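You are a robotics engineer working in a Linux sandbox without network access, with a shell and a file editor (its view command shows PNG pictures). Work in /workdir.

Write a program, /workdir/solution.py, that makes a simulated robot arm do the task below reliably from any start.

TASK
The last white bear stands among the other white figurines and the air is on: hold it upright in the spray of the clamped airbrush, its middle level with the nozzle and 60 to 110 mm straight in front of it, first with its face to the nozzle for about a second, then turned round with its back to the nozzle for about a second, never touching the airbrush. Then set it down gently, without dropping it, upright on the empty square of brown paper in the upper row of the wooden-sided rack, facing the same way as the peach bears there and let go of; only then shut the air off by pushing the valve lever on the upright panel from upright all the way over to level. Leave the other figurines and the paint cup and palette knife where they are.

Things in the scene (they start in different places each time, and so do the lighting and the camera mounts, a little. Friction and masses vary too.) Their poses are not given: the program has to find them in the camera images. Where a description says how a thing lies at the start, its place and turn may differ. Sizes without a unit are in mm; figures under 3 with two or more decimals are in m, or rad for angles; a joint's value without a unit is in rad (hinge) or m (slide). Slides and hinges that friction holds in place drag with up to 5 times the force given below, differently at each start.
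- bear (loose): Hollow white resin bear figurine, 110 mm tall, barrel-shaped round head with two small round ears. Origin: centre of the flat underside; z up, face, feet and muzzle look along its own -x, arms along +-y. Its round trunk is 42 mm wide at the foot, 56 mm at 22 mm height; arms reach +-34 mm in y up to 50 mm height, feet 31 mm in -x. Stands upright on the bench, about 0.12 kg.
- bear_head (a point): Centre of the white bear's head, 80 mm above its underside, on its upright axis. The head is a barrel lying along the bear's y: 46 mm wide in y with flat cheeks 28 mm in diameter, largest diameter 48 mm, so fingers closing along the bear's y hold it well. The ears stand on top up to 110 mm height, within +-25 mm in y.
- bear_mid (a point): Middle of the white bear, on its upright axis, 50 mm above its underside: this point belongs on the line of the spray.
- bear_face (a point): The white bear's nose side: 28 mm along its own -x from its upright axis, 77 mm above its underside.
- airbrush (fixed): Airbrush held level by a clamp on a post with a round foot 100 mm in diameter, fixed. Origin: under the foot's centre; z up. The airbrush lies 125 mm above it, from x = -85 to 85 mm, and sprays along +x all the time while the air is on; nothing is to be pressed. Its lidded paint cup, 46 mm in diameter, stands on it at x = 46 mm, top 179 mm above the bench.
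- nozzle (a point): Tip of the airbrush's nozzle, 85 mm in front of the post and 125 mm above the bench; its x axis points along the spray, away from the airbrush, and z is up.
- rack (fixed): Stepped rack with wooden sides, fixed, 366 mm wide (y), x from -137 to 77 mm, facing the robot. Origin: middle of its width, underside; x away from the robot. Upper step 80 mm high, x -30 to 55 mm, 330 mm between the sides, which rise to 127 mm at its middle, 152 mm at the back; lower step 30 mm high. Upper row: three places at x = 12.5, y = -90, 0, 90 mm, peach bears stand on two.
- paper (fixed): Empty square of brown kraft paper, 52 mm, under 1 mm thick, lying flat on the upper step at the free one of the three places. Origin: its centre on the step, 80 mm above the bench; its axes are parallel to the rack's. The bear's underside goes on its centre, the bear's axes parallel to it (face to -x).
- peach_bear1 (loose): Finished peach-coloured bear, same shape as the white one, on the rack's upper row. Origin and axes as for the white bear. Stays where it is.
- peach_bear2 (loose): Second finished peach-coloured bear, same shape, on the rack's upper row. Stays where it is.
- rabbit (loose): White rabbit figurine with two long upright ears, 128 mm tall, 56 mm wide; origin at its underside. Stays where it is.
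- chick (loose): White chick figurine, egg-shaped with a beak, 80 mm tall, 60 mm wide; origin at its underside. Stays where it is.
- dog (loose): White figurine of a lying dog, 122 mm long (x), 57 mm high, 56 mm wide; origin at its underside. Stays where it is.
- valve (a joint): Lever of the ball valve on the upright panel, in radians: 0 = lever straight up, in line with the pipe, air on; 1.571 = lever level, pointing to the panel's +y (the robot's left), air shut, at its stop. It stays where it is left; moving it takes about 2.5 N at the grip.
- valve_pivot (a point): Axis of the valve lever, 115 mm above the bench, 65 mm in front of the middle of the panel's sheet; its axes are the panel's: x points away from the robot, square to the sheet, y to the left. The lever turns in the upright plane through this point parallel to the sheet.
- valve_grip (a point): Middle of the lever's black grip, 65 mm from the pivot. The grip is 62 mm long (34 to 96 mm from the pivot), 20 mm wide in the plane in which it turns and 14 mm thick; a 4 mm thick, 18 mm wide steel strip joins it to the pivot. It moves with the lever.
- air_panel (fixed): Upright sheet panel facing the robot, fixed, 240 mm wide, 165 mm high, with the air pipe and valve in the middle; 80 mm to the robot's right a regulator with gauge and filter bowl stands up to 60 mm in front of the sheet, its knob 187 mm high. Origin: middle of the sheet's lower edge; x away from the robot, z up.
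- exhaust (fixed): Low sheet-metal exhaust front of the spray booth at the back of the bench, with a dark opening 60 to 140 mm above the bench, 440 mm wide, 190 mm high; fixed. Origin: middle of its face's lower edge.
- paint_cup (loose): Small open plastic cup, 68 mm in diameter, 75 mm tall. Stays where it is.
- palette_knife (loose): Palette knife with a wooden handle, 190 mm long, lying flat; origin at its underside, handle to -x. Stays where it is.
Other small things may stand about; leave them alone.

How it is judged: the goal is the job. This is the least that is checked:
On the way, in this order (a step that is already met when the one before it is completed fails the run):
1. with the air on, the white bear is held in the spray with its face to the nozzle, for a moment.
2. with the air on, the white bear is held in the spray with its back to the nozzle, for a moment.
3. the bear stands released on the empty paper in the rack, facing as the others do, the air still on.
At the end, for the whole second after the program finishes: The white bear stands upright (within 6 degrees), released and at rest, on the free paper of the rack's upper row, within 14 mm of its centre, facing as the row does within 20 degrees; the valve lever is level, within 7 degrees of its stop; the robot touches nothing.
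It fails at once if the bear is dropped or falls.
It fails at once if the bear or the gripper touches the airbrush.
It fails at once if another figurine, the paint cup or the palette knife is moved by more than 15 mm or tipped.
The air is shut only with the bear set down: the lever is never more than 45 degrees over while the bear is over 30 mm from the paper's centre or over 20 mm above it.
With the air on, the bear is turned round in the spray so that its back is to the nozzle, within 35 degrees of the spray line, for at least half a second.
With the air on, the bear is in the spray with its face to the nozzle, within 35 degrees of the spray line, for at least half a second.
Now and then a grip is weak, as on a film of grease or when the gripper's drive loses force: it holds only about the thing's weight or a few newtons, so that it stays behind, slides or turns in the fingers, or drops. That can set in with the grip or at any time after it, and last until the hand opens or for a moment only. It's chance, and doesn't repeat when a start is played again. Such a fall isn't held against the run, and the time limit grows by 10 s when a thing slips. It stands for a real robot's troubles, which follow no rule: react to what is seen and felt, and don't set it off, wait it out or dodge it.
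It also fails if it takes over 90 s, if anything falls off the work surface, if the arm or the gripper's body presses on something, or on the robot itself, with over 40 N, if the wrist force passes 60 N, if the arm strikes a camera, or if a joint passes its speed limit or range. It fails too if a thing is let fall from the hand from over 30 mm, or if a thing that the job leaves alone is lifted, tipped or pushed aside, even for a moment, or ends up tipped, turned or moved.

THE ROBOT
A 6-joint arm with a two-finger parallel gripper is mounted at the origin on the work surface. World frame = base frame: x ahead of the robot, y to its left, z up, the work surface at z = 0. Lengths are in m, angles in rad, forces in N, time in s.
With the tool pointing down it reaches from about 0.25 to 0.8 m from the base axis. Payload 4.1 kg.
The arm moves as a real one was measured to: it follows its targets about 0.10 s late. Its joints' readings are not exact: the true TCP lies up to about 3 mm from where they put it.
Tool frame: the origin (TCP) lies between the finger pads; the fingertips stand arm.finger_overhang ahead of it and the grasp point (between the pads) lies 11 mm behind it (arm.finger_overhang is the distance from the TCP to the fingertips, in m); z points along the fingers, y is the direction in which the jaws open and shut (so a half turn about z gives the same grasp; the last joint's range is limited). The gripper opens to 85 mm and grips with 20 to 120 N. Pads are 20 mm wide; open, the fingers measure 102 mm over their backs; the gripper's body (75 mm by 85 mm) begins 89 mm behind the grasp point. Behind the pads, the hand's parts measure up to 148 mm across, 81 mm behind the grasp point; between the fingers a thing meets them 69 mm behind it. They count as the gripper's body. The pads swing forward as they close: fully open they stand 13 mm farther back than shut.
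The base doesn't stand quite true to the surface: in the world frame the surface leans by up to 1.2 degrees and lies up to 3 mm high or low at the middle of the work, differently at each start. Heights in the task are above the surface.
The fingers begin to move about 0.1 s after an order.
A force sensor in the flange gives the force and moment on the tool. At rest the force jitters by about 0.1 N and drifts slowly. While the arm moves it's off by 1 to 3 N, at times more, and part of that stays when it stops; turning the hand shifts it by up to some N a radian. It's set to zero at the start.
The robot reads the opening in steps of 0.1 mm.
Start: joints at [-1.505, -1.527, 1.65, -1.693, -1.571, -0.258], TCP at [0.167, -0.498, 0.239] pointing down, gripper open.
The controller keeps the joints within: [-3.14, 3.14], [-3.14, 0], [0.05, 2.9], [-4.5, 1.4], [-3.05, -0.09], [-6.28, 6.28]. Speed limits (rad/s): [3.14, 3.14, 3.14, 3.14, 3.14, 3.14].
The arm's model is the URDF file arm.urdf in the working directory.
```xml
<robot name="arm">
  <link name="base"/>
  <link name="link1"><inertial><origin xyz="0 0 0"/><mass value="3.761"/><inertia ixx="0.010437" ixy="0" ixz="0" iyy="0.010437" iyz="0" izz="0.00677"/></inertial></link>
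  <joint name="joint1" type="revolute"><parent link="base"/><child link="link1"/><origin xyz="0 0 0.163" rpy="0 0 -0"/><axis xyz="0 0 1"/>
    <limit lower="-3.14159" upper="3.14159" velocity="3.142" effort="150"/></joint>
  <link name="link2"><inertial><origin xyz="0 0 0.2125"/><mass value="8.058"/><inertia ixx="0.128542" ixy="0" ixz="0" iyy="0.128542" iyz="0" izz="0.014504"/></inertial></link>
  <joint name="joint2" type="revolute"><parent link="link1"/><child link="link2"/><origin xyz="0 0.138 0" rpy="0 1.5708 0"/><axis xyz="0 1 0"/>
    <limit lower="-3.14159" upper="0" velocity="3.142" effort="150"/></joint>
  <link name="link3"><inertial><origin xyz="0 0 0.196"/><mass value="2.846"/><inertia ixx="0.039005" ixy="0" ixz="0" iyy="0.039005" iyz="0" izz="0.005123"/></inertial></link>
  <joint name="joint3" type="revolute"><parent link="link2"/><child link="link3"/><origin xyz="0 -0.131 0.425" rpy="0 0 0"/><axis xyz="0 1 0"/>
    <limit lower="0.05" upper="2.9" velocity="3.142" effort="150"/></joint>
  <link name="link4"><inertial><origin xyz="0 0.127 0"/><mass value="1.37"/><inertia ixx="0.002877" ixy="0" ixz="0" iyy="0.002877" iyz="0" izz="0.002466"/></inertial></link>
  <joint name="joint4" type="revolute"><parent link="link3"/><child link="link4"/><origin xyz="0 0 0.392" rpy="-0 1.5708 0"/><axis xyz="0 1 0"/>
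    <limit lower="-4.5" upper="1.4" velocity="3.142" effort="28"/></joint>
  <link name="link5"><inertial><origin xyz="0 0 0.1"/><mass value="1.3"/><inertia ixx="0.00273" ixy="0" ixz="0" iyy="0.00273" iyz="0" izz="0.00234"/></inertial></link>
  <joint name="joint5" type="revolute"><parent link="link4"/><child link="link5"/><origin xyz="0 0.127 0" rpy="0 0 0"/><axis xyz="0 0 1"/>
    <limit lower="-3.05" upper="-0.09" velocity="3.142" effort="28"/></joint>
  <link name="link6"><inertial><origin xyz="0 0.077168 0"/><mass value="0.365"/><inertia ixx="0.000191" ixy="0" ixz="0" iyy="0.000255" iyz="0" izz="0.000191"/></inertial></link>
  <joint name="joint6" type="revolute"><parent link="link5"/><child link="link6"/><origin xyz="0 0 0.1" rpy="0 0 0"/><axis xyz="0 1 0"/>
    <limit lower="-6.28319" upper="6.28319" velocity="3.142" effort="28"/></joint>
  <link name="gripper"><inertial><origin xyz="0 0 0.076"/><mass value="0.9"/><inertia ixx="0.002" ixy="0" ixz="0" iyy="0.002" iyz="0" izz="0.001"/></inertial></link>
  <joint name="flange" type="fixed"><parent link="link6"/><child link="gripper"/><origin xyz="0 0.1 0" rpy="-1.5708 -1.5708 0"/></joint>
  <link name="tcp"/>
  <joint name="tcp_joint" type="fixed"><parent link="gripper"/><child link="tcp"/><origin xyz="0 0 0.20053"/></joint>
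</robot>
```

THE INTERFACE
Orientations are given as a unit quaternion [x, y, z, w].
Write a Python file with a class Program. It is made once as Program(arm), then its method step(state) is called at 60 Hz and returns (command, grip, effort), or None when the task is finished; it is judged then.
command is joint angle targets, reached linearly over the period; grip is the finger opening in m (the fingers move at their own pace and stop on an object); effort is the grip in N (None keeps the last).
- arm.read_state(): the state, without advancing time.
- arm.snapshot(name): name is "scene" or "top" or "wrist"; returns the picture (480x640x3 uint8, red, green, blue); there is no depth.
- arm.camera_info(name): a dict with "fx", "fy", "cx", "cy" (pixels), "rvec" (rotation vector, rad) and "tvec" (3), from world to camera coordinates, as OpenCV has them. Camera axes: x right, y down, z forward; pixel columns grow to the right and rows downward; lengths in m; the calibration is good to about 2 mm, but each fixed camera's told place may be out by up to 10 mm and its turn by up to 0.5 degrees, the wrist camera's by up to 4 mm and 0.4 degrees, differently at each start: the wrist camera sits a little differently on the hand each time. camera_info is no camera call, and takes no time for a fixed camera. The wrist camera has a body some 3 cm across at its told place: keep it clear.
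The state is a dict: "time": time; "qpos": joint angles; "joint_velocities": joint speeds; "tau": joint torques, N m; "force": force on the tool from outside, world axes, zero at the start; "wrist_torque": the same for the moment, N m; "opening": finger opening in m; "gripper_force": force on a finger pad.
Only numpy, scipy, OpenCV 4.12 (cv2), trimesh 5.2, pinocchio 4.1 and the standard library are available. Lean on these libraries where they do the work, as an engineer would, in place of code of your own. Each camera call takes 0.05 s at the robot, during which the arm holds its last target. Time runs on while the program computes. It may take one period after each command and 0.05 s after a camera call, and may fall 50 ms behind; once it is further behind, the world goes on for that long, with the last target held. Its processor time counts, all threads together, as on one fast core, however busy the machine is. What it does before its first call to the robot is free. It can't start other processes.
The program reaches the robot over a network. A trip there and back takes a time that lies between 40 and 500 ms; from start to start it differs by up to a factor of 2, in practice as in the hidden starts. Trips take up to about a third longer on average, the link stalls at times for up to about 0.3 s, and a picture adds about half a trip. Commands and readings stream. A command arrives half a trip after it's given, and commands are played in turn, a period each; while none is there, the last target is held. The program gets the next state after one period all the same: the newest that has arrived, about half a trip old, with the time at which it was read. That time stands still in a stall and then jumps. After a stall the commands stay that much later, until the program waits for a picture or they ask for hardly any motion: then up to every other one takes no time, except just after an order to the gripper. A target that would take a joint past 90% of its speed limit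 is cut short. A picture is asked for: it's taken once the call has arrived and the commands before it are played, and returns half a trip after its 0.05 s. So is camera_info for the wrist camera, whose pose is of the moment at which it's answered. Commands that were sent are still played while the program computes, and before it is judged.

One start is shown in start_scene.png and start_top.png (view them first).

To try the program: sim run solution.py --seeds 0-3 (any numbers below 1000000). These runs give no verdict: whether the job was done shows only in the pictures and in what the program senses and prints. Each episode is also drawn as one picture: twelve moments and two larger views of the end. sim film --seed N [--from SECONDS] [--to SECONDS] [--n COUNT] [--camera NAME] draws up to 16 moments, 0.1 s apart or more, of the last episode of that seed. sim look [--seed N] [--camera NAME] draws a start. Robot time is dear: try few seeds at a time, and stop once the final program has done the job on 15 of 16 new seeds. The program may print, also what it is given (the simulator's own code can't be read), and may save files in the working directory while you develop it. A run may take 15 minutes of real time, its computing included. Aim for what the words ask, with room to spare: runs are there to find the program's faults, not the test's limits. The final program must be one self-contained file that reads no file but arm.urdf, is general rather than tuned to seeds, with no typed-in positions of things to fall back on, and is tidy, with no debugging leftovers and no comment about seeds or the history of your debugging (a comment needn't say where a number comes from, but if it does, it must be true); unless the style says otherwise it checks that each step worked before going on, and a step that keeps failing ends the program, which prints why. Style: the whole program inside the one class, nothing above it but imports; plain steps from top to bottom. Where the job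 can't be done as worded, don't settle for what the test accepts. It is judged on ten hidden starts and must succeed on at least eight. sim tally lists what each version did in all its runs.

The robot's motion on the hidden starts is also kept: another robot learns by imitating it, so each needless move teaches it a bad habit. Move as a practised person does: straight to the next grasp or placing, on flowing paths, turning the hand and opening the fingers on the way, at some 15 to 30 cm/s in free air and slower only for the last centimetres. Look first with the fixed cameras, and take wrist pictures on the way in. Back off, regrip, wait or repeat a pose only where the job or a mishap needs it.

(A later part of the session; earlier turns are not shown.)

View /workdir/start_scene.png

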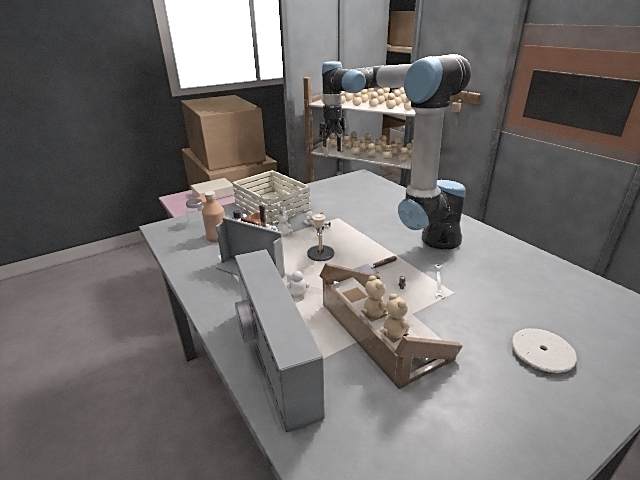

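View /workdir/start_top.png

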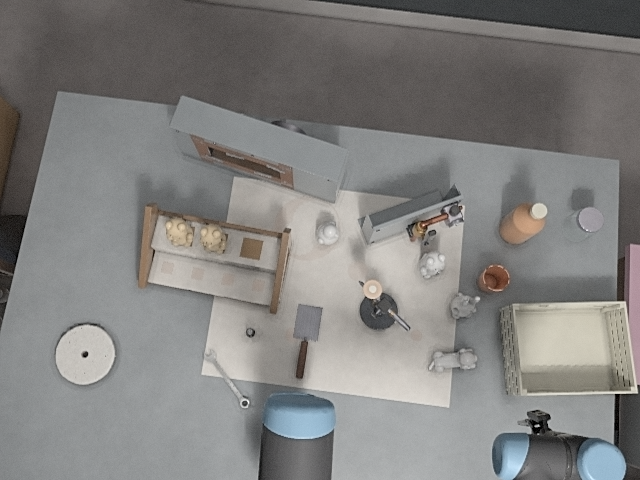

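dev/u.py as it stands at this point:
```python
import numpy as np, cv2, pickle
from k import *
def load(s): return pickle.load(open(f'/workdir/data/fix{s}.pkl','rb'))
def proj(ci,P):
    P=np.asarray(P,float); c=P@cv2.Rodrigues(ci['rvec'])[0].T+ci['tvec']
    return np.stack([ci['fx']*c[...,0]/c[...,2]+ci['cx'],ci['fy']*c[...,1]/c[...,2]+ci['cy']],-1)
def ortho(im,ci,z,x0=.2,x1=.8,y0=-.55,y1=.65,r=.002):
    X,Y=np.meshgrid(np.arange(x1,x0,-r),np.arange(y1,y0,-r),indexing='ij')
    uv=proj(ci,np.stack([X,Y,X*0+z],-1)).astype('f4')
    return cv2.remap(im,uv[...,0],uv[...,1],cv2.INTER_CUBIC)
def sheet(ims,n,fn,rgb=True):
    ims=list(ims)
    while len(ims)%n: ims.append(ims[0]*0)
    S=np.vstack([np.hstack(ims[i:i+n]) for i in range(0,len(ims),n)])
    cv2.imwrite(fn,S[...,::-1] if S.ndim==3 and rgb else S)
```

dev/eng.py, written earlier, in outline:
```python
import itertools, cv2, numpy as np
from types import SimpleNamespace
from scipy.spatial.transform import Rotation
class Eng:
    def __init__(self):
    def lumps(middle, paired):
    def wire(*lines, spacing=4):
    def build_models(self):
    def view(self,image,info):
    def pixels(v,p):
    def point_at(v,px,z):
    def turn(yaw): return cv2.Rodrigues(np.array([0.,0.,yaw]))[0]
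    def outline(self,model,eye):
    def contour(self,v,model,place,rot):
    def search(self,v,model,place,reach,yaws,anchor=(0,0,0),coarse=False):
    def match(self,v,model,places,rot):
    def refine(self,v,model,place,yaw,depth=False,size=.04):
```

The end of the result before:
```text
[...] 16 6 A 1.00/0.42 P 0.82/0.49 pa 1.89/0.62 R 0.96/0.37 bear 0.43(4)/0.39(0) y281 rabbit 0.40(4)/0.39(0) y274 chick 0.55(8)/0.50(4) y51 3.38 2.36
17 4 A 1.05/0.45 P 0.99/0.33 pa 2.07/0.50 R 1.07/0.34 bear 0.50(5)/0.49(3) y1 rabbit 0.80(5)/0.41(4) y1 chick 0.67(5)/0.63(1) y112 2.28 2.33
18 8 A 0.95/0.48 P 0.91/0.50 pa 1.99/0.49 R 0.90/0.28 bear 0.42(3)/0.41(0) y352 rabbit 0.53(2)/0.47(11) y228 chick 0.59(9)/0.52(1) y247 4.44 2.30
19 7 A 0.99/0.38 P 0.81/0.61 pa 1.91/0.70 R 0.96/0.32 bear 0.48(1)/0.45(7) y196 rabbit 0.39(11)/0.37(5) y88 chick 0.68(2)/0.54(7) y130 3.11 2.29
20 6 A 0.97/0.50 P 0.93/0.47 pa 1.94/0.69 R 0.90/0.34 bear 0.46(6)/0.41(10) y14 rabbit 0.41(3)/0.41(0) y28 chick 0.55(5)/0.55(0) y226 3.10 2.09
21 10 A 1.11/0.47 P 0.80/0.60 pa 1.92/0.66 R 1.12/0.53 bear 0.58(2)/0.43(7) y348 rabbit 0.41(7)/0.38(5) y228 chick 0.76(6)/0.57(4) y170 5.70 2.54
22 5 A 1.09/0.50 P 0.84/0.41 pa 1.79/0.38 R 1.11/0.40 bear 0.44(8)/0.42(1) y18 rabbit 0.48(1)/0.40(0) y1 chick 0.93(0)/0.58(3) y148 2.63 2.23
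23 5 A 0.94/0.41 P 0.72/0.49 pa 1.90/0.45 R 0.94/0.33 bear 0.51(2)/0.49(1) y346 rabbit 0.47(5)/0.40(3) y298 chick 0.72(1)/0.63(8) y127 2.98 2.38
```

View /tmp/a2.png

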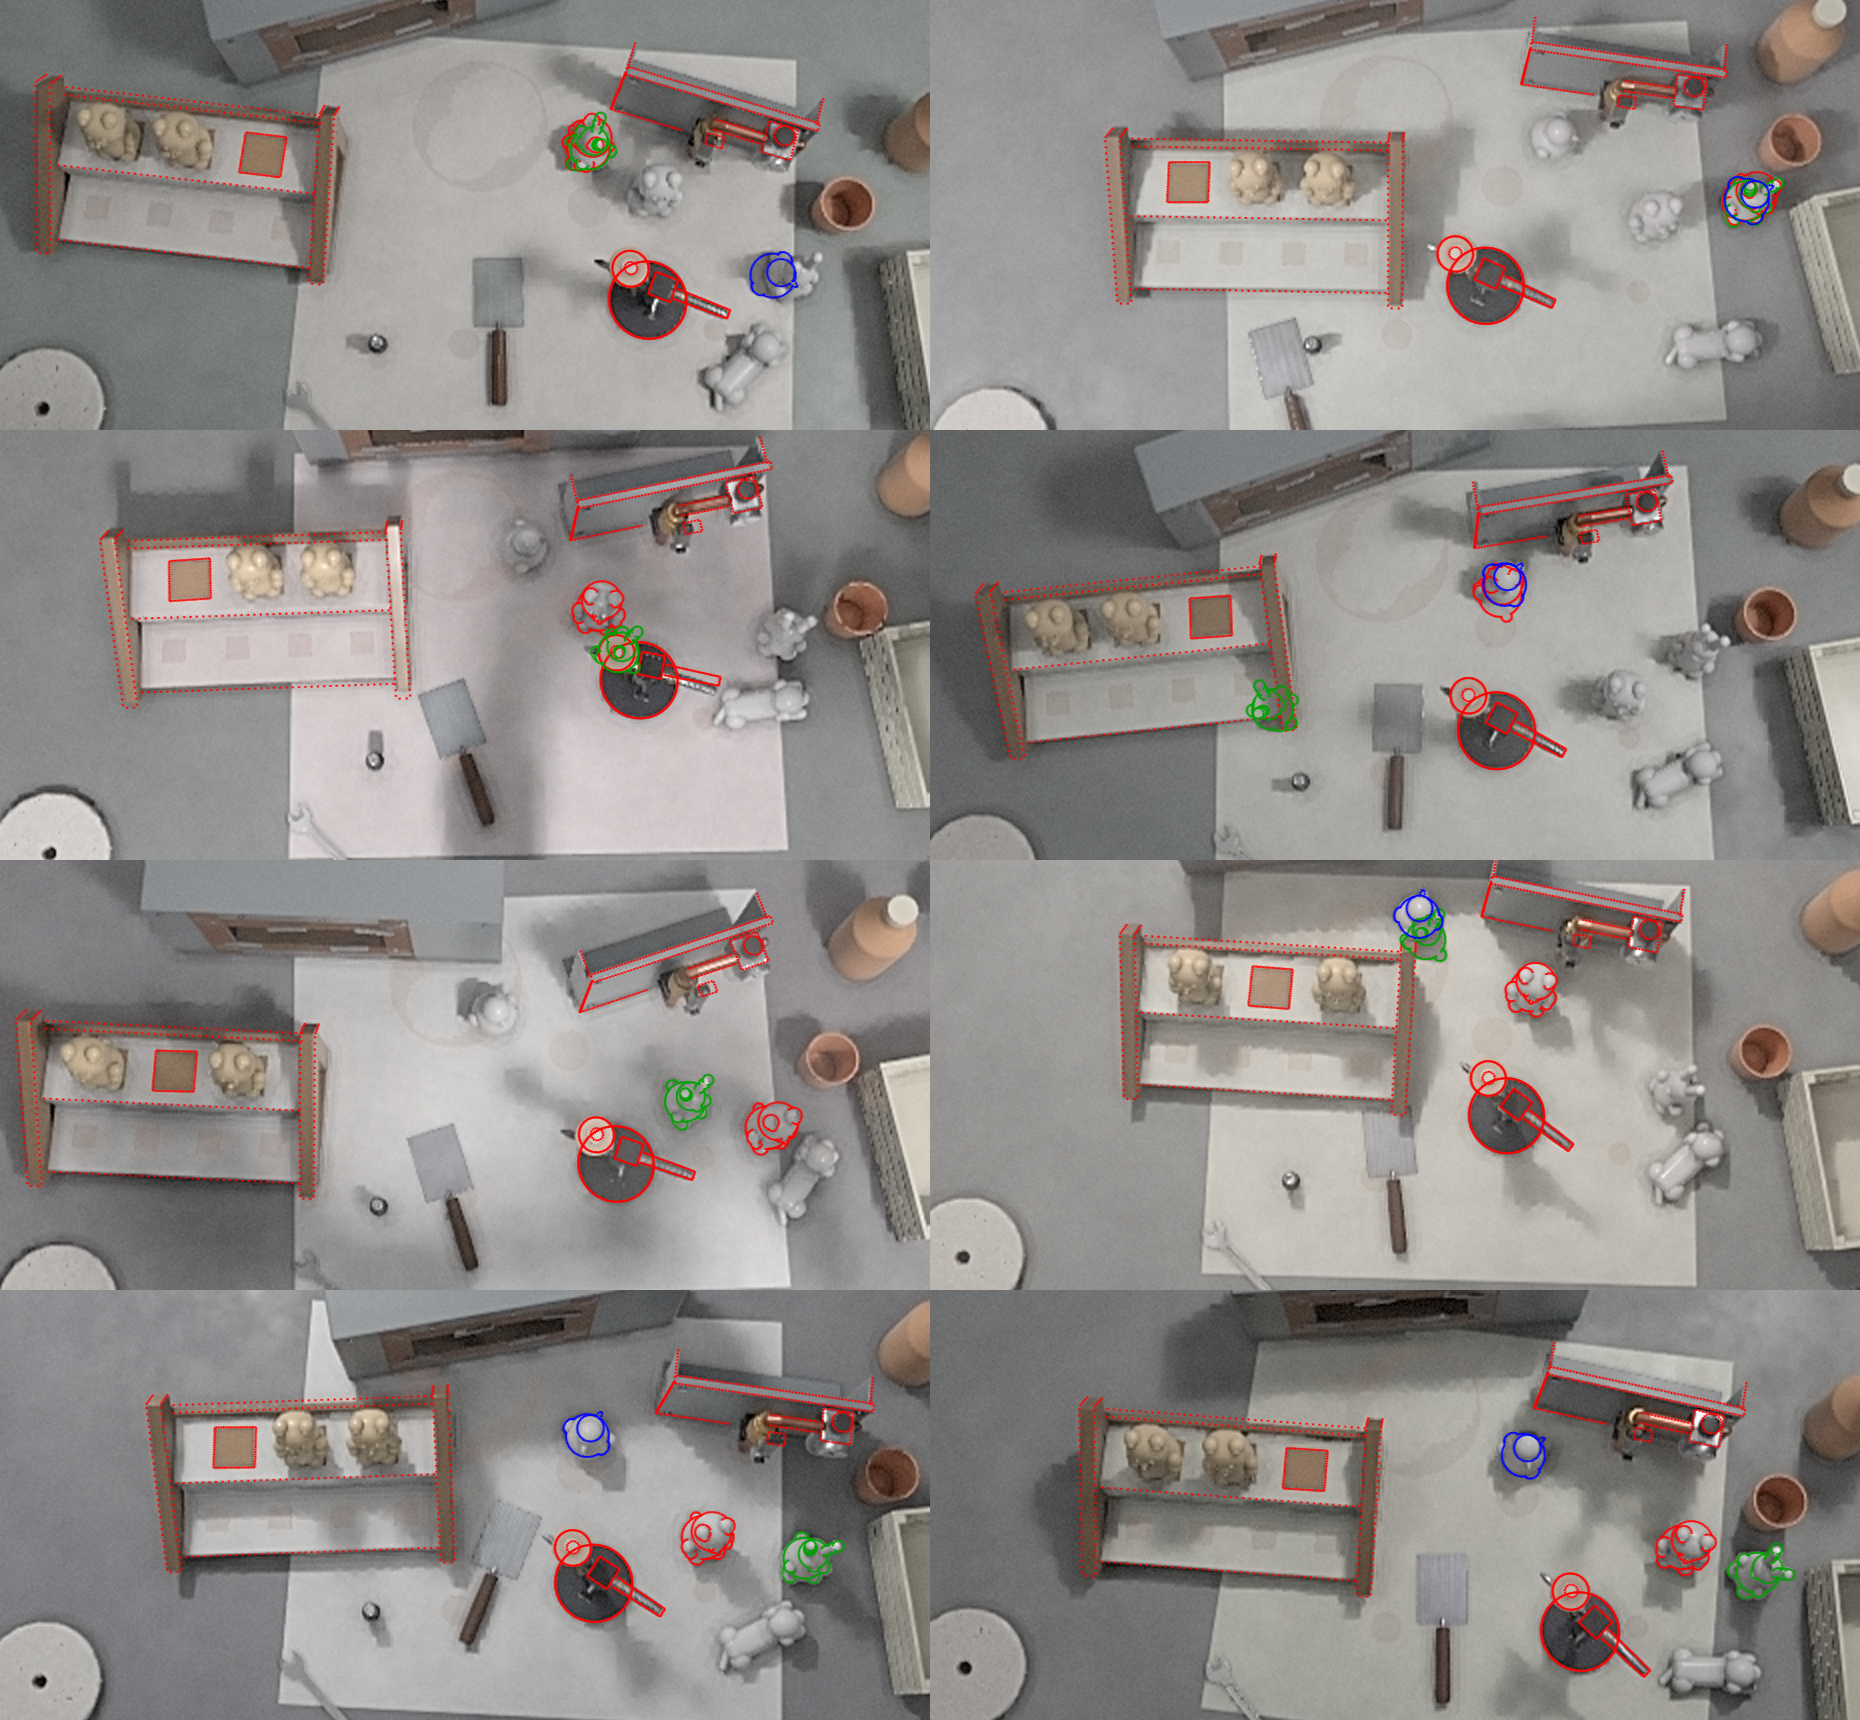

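```bash
cd /workdir/dev; cat > t3.py <<'E'
from u import *
from eng import *
import time,sys
from numpy.lib.stride_tricks import sliding_window_view as sw
cv2.setNumThreads(1)
e=Eng();o=[];res=pickle.load(open('../data/res.pkl','rb'))
G=lambda a,s:cv2.GaussianBlur(a,(0,0),s)
def shade(v,M,place,yaw,uv):
    R=e.turn(yaw);o=((v.eye-place)@R);D=np.dstack([(uv-v.centre)/v.focal,np.ones(uv.shape[:2])]).reshape(-1,3)@v.rot@R
    D/=np.linalg.norm(D,axis=1)[:,None]
    c,r=M[:,:3],M[:,3:];a=(o-c)/r
    A=D**2@(r**-2).T;B=D@(a/r).T;q=B*B-A*((a*a).sum(1)-1)
    t=np.where(q>0,(-B-np.sqrt(abs(q)))/A,np.inf);k=t.argmin(1);t=t.min(1);g=-o[2]/D[:,2];hit=t<g;t=np.minimum(t,g)
    n=(o+t[:,None]*D-c[k])/r[k]**2;n/=np.linalg.norm(n,axis=1)[:,None]
    S=uv.shape[:2];t=t.reshape(S);hit=hit.reshape(S)
    return hit,np.where(hit,n[:,2].reshape(S),1),np.clip(t-G(t,3),0,.015)/.015
N=40
GT={}
if __name__=='__main__':
  for s in range(24):
    im,ci=load(s)['top'];v=e.view(im,ci)
    g=np.log(im.astype('f4').mean(2)+10);hp=G(g,.5)-G(g,2);hp/=np.sqrt(G(hp*hp,3)+.01**2)
    maps={}
    for nm in('bear','rabbit','chick'):
        M=getattr(e,nm);S=np.full(g.shape,-1.);Y=S.copy()
        for x0 in range(290,530,40):
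          for y0 in range(180,340,40):
            P=e.point_at(v,np.array([x0+20,y0+20]),.06)-[0,0,.06]
            uv=np.dstack(np.meshgrid(*[(np.arange(2*N)-.5)/2-N//2]*2))+[x0+20,y0+20]
            for yaw in np.radians(np.arange(0,360,15)):
                h,nz,ao=shade(v,M,P,yaw,uv);t=cv2.resize((nz-.5*ao-.1*(~h)).astype('f4'),(N,N),interpolation=cv2.INTER_AREA);t=G(t,.7)-G(t,2)
                w=cv2.resize(h.astype('f4'),(N,N),interpolation=cv2.INTER_AREA)>.2;t/=np.sqrt(G(t*t,3)+.03**2);t*=w
                crop=hp[y0-N//2:y0+40+N//2-1,x0-N//2:x0+40+N//2-1]
                sc=cv2.matchTemplate(crop,t,cv2.TM_CCORR)/np.sqrt(cv2.matchTemplate(crop**2,w.astype('f4'),cv2.TM_CCORR)+.1*w.sum())/np.linalg.norm(t)
                a=S[y0:y0+40,x0:x0+40];Y[y0:y0+40,x0:x0+40][sc>a]=yaw;a[:]=np.maximum(a,sc)
        pk=sorted(np.argwhere((S==cv2.dilate(S,np.ones((17,17))))&(S>0)),key=lambda p:-S[p[0],p[1]])[:2]
        maps[nm]=[(S[p[0],p[1]],p[::-1],Y[p[0],p[1]]) for p in pk]
    print(s,*[nm+' %.2f/%.2f y%d'%(m[0][0],m[1][0],np.degrees(m[0][2])) for nm,m in maps.items()]);GT[s]=maps
    b=cv2.resize(im,None,fx=2,fy=2,interpolation=cv2.INTER_CUBIC)
    for nm,col in zip(maps,((255,0,0),(0,160,0),(0,0,255))):cv2.circle(b,tuple(map(int,maps[nm][0][1]*2)),36,col,1)
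    o.append(b[380:720,580:1040])
  sheet(o,4,'/tmp/a.png');pickle.dump(GT,open('../data/gt.pkl','wb'))
E
time OMP_NUM_THREADS=1 python3 t3.py
```

View /tmp/a.png

```text
0 bear 0.51/0.35 y345 rabbit 0.42/0.39 y210 chick 0.53/0.49 y330
1 bear 0.42/0.36 y29 rabbit 0.36/0.35 y119 chick 0.54/0.50 y45
2 bear 0.49/0.35 y345 rabbit 0.44/0.37 y135 chick 0.51/0.48 y210
3 bear 0.40/0.37 y150 rabbit 0.39/0.37 y165 chick 0.53/0.52 y119
4 bear 0.51/0.43 y345 rabbit 0.40/0.39 y210 chick 0.54/0.51 y315
5 bear 0.43/0.36 y0 rabbit 0.39/0.37 y165 chick 0.56/0.53 y330
6 bear 0.40/0.37 y0 rabbit 0.38/0.37 y300 chick 0.45/0.39 y29
7 bear 0.39/0.36 y270 rabbit 0.43/0.39 y105 chick 0.51/0.44 y180
8 bear 0.47/0.42 y29 rabbit 0.48/0.42 y195 chick 0.51/0.41 y330
9 bear 0.38/0.37 y285 rabbit 0.42/0.39 y119 chick 0.56/0.42 y180
10 bear 0.40/0.38 y345 rabbit 0.38/0.38 y29 chick 0.54/0.45 y45
11 bear 0.47/0.36 y345 rabbit 0.45/0.40 y195 chick 0.63/0.48 y195
12 bear 0.38/0.37 y300 rabbit 0.42/0.38 y90 chick 0.44/0.40 y210
13 bear 0.48/0.39 y0 rabbit 0.40/0.38 y150 chick 0.53/0.43 y105
14 bear 0.41/0.38 y239 rabbit 0.43/0.37 y119 chick 0.52/0.39 y210
15 bear 0.43/0.38 y345 rabbit 0.44/0.42 y105 chick 0.42/0.40 y119
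16 bear 0.35/0.34 y14 rabbit 0.42/0.36 y330 chick 0.48/0.44 y150
17 bear 0.44/0.40 y0 rabbit 0.37/0.37 y90 chick 0.47/0.46 y239
18 bear 0.38/0.34 y105 rabbit 0.38/0.37 y165 chick 0.43/0.39 y300
19 bear 0.38/0.37 y255 rabbit 0.41/0.39 y195 chick 0.49/0.42 y315
20 bear 0.41/0.40 y255 rabbit 0.51/0.38 y195 chick 0.51/0.42 y345
21 bear 0.38/0.37 y0 rabbit 0.39/0.37 y135 chick 0.45/0.43 y105
22 bear 0.36/0.36 y14 rabbit 0.40/0.38 y270 chick 0.45/0.40 y165
23 bear 0.38/0.38 y239 rabbit 0.37/0.37 y105 chick 0.56/0.40 y210

real	4m53.726s
user	4m50.971s
sys	0m0.640s
```

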